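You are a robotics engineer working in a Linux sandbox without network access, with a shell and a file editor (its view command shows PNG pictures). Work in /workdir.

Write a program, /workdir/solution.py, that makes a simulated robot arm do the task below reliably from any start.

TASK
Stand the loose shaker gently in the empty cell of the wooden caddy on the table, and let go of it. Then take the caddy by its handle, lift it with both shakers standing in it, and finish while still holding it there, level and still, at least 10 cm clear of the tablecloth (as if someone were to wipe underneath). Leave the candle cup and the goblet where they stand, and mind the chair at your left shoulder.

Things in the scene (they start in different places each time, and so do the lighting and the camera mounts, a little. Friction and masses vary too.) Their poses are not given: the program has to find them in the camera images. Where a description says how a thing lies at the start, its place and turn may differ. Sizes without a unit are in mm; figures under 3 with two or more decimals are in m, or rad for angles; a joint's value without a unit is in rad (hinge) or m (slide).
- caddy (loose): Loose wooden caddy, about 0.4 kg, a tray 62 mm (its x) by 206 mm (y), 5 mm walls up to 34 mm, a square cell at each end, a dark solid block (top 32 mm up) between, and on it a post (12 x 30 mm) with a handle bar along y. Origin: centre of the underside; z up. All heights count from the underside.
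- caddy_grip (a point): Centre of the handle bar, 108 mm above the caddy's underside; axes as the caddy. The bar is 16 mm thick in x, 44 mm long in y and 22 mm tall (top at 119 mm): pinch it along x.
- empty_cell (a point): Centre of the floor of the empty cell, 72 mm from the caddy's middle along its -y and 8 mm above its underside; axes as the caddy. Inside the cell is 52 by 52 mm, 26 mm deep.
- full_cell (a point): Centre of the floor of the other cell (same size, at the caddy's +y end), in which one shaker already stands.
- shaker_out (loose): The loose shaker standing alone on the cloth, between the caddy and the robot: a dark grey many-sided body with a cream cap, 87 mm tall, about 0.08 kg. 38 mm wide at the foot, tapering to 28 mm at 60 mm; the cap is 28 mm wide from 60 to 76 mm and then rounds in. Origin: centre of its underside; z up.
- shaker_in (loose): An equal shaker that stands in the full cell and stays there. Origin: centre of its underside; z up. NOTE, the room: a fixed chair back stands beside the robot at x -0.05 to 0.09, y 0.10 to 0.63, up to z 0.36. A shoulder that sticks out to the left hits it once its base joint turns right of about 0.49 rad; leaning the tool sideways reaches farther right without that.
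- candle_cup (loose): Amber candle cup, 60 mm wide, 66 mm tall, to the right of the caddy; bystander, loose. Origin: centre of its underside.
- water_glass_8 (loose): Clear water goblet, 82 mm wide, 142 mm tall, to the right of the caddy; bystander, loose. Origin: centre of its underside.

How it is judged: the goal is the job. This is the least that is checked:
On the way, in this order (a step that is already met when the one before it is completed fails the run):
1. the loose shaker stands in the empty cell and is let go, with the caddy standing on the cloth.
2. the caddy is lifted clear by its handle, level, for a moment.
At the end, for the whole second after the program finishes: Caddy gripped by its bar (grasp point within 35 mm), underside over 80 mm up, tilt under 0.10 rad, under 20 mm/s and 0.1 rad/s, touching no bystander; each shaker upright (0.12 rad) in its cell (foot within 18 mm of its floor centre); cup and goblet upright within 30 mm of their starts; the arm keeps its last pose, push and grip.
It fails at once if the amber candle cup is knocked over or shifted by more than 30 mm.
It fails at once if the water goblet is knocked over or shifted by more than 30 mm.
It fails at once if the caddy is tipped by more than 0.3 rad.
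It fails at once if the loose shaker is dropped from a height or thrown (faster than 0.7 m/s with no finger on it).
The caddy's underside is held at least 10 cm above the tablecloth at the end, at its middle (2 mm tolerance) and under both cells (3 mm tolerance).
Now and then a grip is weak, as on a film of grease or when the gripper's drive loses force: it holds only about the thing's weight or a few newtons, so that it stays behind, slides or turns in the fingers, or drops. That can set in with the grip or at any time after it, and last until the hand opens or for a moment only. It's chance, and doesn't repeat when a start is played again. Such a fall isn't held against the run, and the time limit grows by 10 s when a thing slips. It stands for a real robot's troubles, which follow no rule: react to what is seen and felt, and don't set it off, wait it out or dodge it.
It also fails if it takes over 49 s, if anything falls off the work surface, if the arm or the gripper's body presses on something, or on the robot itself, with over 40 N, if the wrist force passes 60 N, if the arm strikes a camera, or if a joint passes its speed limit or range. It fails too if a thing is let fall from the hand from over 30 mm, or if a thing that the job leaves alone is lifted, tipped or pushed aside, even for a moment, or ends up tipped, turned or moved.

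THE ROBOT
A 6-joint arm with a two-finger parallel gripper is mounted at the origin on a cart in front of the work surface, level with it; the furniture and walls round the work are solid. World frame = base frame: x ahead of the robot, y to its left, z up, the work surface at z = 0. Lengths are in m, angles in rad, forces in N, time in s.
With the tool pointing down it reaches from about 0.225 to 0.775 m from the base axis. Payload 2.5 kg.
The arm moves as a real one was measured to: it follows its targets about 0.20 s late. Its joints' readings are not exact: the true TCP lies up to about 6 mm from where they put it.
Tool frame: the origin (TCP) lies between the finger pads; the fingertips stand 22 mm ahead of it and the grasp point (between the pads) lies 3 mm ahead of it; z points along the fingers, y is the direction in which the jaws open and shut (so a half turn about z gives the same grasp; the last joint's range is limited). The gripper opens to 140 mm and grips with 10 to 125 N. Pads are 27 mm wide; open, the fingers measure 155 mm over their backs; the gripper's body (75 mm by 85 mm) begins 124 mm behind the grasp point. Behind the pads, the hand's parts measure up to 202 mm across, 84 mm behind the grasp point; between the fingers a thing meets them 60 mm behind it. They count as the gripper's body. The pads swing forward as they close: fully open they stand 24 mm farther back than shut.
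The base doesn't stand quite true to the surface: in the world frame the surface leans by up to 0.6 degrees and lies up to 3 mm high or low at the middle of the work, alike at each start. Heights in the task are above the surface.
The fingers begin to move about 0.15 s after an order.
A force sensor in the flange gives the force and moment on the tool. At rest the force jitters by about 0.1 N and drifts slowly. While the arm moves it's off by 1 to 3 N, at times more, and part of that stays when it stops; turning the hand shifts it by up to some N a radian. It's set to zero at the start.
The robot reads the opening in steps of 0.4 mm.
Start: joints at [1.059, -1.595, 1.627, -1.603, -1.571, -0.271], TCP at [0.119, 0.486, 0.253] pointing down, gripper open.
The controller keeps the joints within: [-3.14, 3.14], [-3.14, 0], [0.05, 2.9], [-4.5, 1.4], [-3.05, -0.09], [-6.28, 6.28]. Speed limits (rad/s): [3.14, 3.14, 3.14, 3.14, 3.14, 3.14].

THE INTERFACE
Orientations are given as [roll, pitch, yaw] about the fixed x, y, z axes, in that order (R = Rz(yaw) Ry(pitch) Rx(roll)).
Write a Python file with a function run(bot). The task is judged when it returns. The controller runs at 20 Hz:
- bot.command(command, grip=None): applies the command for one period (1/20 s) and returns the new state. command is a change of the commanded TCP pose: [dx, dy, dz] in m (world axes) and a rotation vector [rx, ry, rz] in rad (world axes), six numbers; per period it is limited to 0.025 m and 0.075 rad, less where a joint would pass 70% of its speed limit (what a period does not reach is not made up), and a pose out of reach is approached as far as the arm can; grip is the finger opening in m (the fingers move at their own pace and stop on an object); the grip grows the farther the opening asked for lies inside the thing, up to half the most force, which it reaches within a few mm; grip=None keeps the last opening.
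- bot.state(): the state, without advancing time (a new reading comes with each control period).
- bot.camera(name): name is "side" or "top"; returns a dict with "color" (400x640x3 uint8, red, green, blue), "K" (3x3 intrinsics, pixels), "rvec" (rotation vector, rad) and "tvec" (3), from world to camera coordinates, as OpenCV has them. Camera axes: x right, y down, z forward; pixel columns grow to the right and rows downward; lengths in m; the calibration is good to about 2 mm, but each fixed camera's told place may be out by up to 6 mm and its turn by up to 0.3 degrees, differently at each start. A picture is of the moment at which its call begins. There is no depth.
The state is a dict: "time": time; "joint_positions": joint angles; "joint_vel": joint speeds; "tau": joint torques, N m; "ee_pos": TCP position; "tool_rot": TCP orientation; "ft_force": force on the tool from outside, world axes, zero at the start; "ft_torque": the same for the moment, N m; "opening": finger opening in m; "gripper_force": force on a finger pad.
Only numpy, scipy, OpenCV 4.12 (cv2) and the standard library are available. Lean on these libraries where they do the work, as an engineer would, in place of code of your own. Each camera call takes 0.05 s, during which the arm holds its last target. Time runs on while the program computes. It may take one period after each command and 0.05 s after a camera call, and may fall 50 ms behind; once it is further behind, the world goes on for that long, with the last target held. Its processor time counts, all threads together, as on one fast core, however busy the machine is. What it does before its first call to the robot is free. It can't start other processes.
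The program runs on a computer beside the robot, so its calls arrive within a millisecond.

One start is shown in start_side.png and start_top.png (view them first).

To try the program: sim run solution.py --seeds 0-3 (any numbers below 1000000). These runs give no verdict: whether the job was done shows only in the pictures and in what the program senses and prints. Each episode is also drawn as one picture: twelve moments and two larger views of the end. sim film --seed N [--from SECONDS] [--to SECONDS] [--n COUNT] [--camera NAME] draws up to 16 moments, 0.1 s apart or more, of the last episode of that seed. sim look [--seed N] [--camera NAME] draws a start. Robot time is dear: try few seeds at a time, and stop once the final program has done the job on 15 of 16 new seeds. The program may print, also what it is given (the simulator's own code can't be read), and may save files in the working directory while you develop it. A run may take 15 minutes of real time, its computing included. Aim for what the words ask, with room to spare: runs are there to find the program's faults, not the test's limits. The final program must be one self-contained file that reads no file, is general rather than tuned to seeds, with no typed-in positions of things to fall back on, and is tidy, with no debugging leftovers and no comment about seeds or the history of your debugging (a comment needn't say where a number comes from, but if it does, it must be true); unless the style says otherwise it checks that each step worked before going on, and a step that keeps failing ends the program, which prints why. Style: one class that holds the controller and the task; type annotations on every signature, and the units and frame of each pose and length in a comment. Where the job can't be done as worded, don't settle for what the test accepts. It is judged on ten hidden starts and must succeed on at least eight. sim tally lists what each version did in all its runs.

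View /workdir/start_side.png

View /workdir/start_top.png

```bash
cd /workdir; ls -la; sim --help; sim run --help; sim look --help; sim film --help; python3 -V; nproc
```

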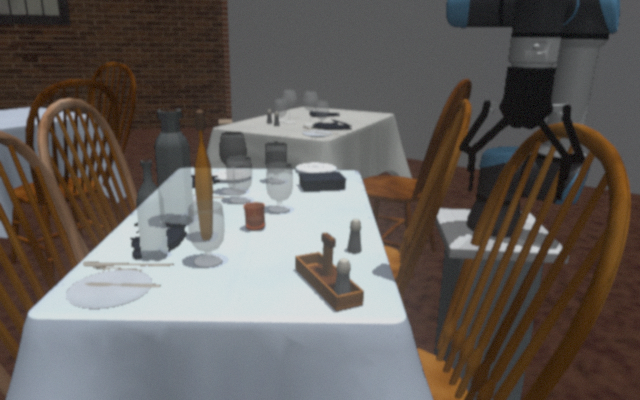

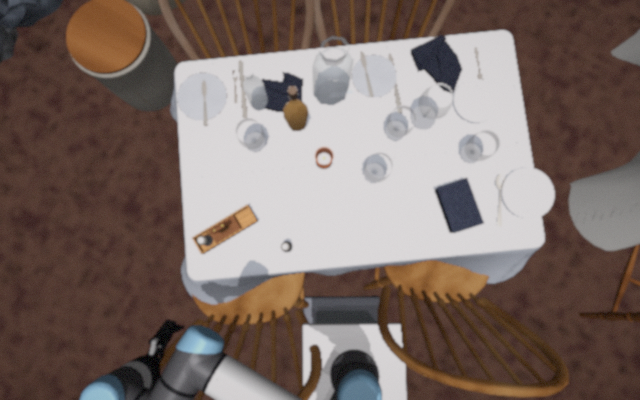

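```text
total 772
drwxr-xr-x  3 agent agent   4096 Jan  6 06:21 .
drwxr-xr-x 23 root  root    4096 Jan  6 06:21 ..
drwxr-xr-x  2 agent agent   4096 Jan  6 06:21 pics
-rw-r--r--  1 agent agent 394366 Jan  1  1970 start_side.png
-rw-r--r--  1 agent agent 376857 Jan  1  1970 start_top.png
usage: sim [-h] {run,look,film,tally} ...

positional arguments:
  {run,look,film,tally}

options:
  -h, --help            show this help message and exit
usage: sim run [-h] [--seeds SEEDS] [--film] program

positional arguments:
  program

options:
  -h, --help     show this help message and exit
  --seeds SEEDS
  --film
usage: sim look [-h] [--seed SEED] [--camera CAMERA]

options:
  -h, --help       show this help message and exit
  --seed SEED
  --camera CAMERA
usage: sim film [-h] [--seed SEED] [--from START] [--to STOP] [--n N]
                [--camera CAMERA]

options:
  -h, --help       show this help message and exit
  --seed SEED
  --from START
  --to STOP
  --n N
  --camera CAMERA
Python 3.13.15
4
```

```bash
cd /workdir; mkdir -p data; cat > grab.py <<'E'
import numpy as np, pickle, time, os
def run(bot):
    s=bot.state()
    d={'state':s,'side':[bot.camera('side') for _ in range(4)],'top':[bot.camera('top') for _ in range(4)]}
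    n=len(os.listdir('data'))
    pickle.dump(d,open(f'data/g{n}.pkl','wb'))
    print(n,s)
    for c in('side','top'): print(c,{k:v for k,v in d[c][0].items() if k!='color'})
E
sim run grab.py --seeds 0-1; ls data pics; sim look --seed 2; sim tally
```

```text
seed 0: ran (1.7 s)
  peaks (forces smoothed over 0.04 s; joint_speed as a share of its limit): {'wrist_N': 0.02, 'joint_speed': 0.0}
  printed:
    1 {'time': 0.0, 'joint_positions': array([ 1.058688, -1.5945  ,  1.627212, -1.6035  , -1.5708  , -0.27132 ]), 'joint_vel': array([ 0.00074133, -0.00063421, -0.00183398, -0.00061421, -0.00136474,
            0.00020666]), 'tau': array([ 5.53594745e-02, -2.30799636e+01, -2.36579980e+01, -2.67106812e+00,
           -1.47793036e-02,  2.21375137e-02]), 'ee_pos': array([0.11923934, 0.48557853, 0.25319296]), 'tool_rot': array([3.14159135e+00, 9.00661524e-06, 1.33000800e+00]), 'ft_force': array([0., 0., 0.]), 'ft_torque': array([-8.82271168e-05, -1.24138372e-03,  7.50925922e-04]), 'gripper_force': 0.0, 'opening': 0.140096}
    side {'K': array([[494.6681981 ,   0.        , 313.57247847],
           [  0.        , 494.6681981 , 197.98357772],
           [  0.        ,   0.        ,   1.        ]]), 'rvec': array([ 0.13200215, -2.48874136,  1.78068399]), 'tvec': array([0.53099451, 0.06185752, 1.40069857])}
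    top {'K': array([[433.66814093,   0.        , 309.93502573],
           [  0.        , 433.66814093, 200.81168054],
           [  0.        ,   0.        ,   1.        ]]), 'rvec': array([ 2.1534226 , -2.14889407,  0.12892538]), 'tvec': array([0.13137573, 0.5466999 , 1.33232201])}
seed 1: ran (1.7 s)
  peaks (forces smoothed over 0.04 s; joint_speed as a share of its limit): {'wrist_N': 0.02, 'joint_speed': 0.0}
  printed:
    0 {'time': 0.0, 'joint_positions': array([ 1.0587  , -1.5945  ,  1.6272  , -1.603512, -1.5708  , -0.271296]), 'joint_vel': array([-3.74425653e-04,  1.52326539e-04, -1.59600538e-03, -9.85008202e-06,
            1.74006937e-03,  1.61448863e-03]), 'tau': array([  0.06732921, -23.15234455, -23.63067886,  -2.6628709 ,
             0.04621581,   0.0514601 ]), 'ee_pos': array([0.11923738, 0.48558683, 0.25320006]), 'tool_rot': array([ 3.14158491e+00, -1.41156018e-05,  1.32999600e+00]), 'ft_force': array([0., 0., 0.]), 'ft_torque': array([0.01438834, 0.00959168, 0.00542169]), 'gripper_force': 0.0, 'opening': 0.140096}
    side {'K': array([[494.6681981 ,   0.        , 313.57247847],
           [  0.        , 494.6681981 , 197.98357772],
           [  0.        ,   0.        ,   1.        ]]), 'rvec': array([ 0.11831933, -2.51940246,  1.76429183]), 'tvec': array([0.52477467, 0.05373807, 1.42136237])}
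    top {'K': array([[433.66814093,   0.        , 309.93502573],
           [  0.        , 433.66814093, 200.81168054],
           [  0.        ,   0.        ,   1.        ]]), 'rvec': array([ 2.14475957, -2.18702925,  0.10715295]), 'tvec': array([0.12510308, 0.51043936, 1.34150168])}
2 run
data:
g0.pkl
g1.pkl

pics:
picture: /workdir/pics/look_1.png
version 1, grab.py: 2 runs, on seeds 0-1; peak wrist force 0 N, highest fall 0 mm, largest shift of a thing to be left alone 0 mm
The program as it stands hasn't run.
```

```bash
cd /workdir; cat > v.py <<'E'
import pickle,cv2,numpy as np
rows=[]
for n in (0,1):
    d=pickle.load(open(f'data/g{n}.pkl','rb'))
    for c in ('side','top'):
        k=d[c][0]; R=cv2.Rodrigues(k['rvec'])[0]; print(c,-R.T@k['tvec'],R[2])
        print('noise',np.std(d[c][0]['color'].astype(float)-d[c][1]['color'])/1.41)
    s=d['side'][0]['color'][190:340,240:440]; t=d['top'][0]['color'][150:300,160:360]
    rows.append(np.hstack([cv2.resize(x,None,fx=4,fy=4,interpolation=cv2.INTER_CUBIC) for x in (s,t)]))
cv2.imwrite('z.png',np.vstack(rows)[...,::-1])
E
python3 v.py
```

View /workdir/z.png

View /workdir/pics/look_1.png

```text
side [0.38708433 1.36269894 0.54015233] [ 0.09603557 -0.93494725 -0.34154182]
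noise 2.200956067059493
top [0.37128504 0.11007397 1.3877525 ] [ 0.10341185  0.00368668 -0.99463179]
noise 1.8804206295814516
side [0.36948318 1.35794712 0.51691374] [ 0.11380496 -0.93986646 -0.32202403]
noise 2.2332348194635347
top [0.37151249 0.1207177  1.39234622] [ 0.12786036  0.0086322  -0.99175461]
noise 1.8996282824335096
```

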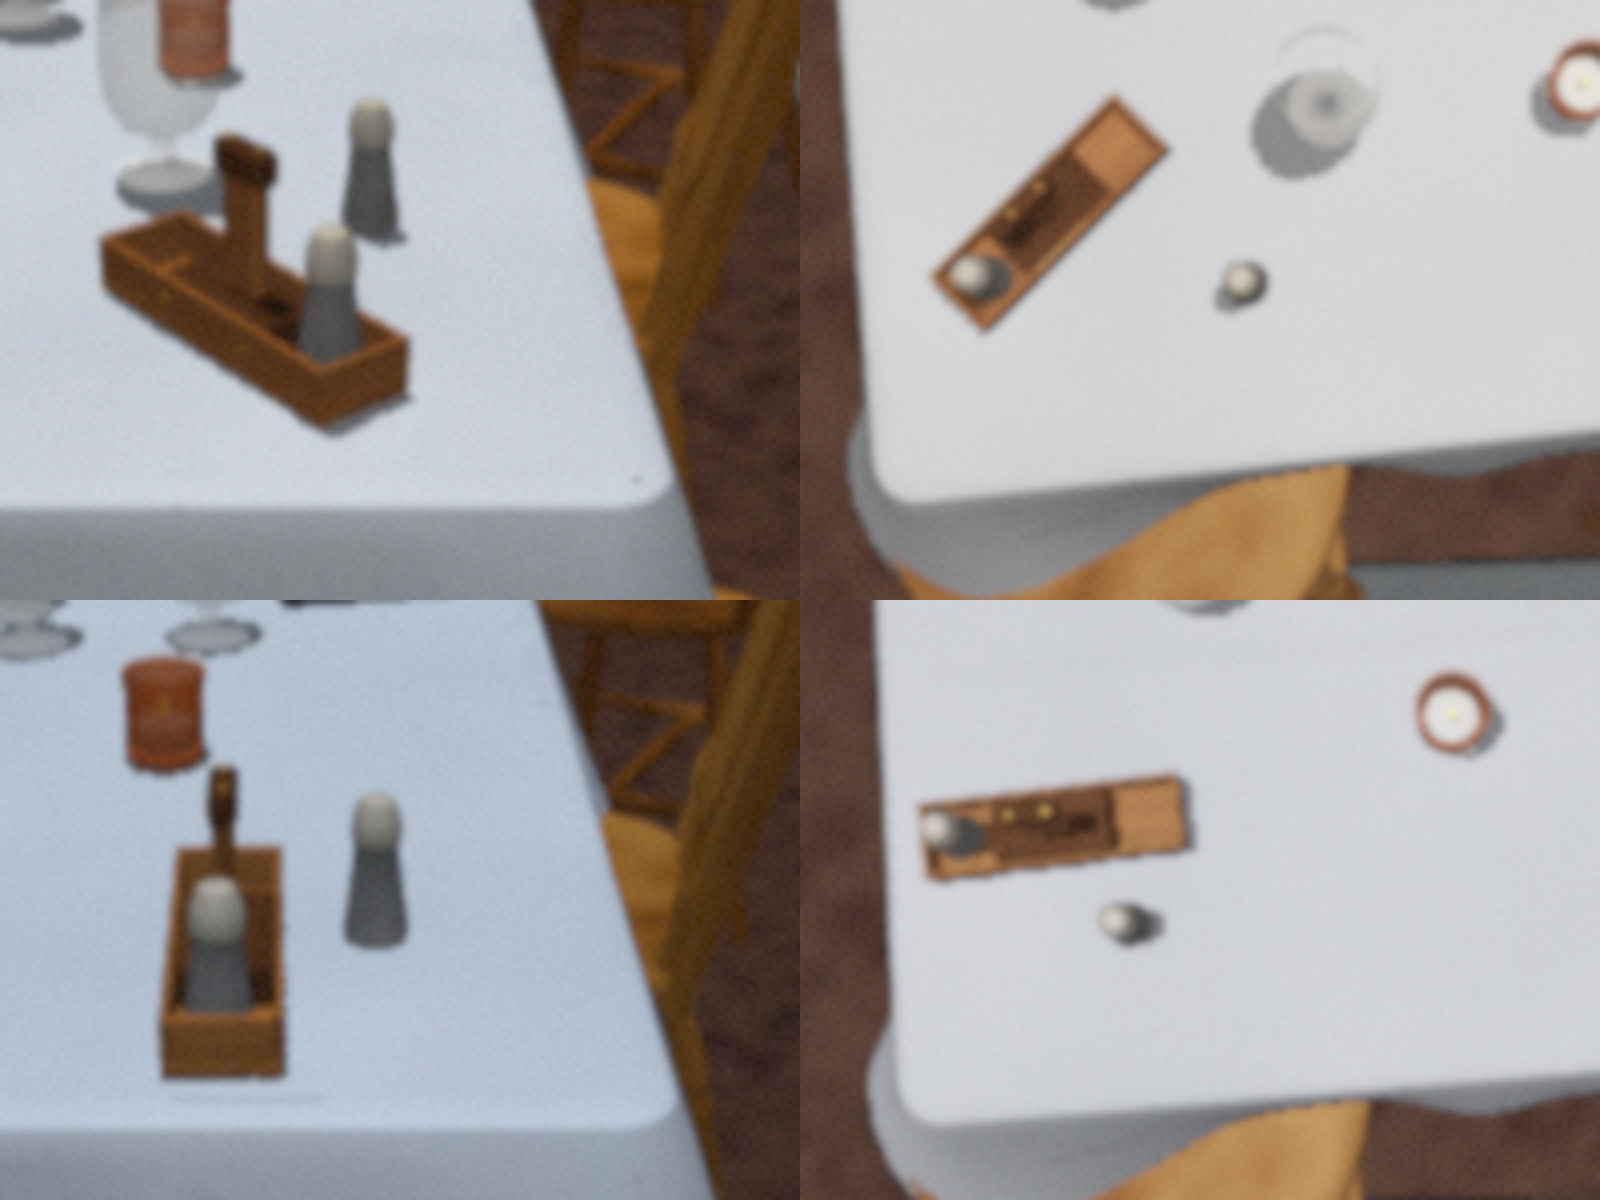

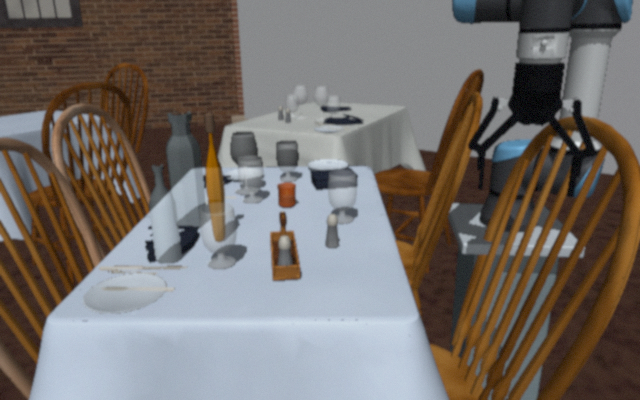

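```bash
cd /workdir; for s in $(seq 2 21); do sim look --seed $s --camera top; done | tail -3; ls pics; python3 - <<'E'
import cv2,numpy as np
ims=[cv2.imread(f'pics/look_{i}.png') for i in range(2,22)]
print(ims[0].shape)
ims=[cv2.resize(i[90:310,150:430],None,fx=1.4,fy=1.4,interpolation=cv2.INTER_CUBIC) for i in ims]
cv2.imwrite('z.png',np.vstack([np.hstack(ims[i:i+5]) for i in range(0,20,5)]))
E
```

View /workdir/z.png

```text
picture: /workdir/pics/look_19.png
picture: /workdir/pics/look_20.png
picture: /workdir/pics/look_21.png
look_1.png
look_10.png
look_11.png
look_12.png
look_13.png
look_14.png
look_15.png
look_16.png
look_17.png
look_18.png
look_19.png
look_2.png
look_20.png
look_21.png
look_3.png
look_4.png
look_5.png
look_6.png
look_7.png
look_8.png
look_9.png
(400, 640, 3)
```

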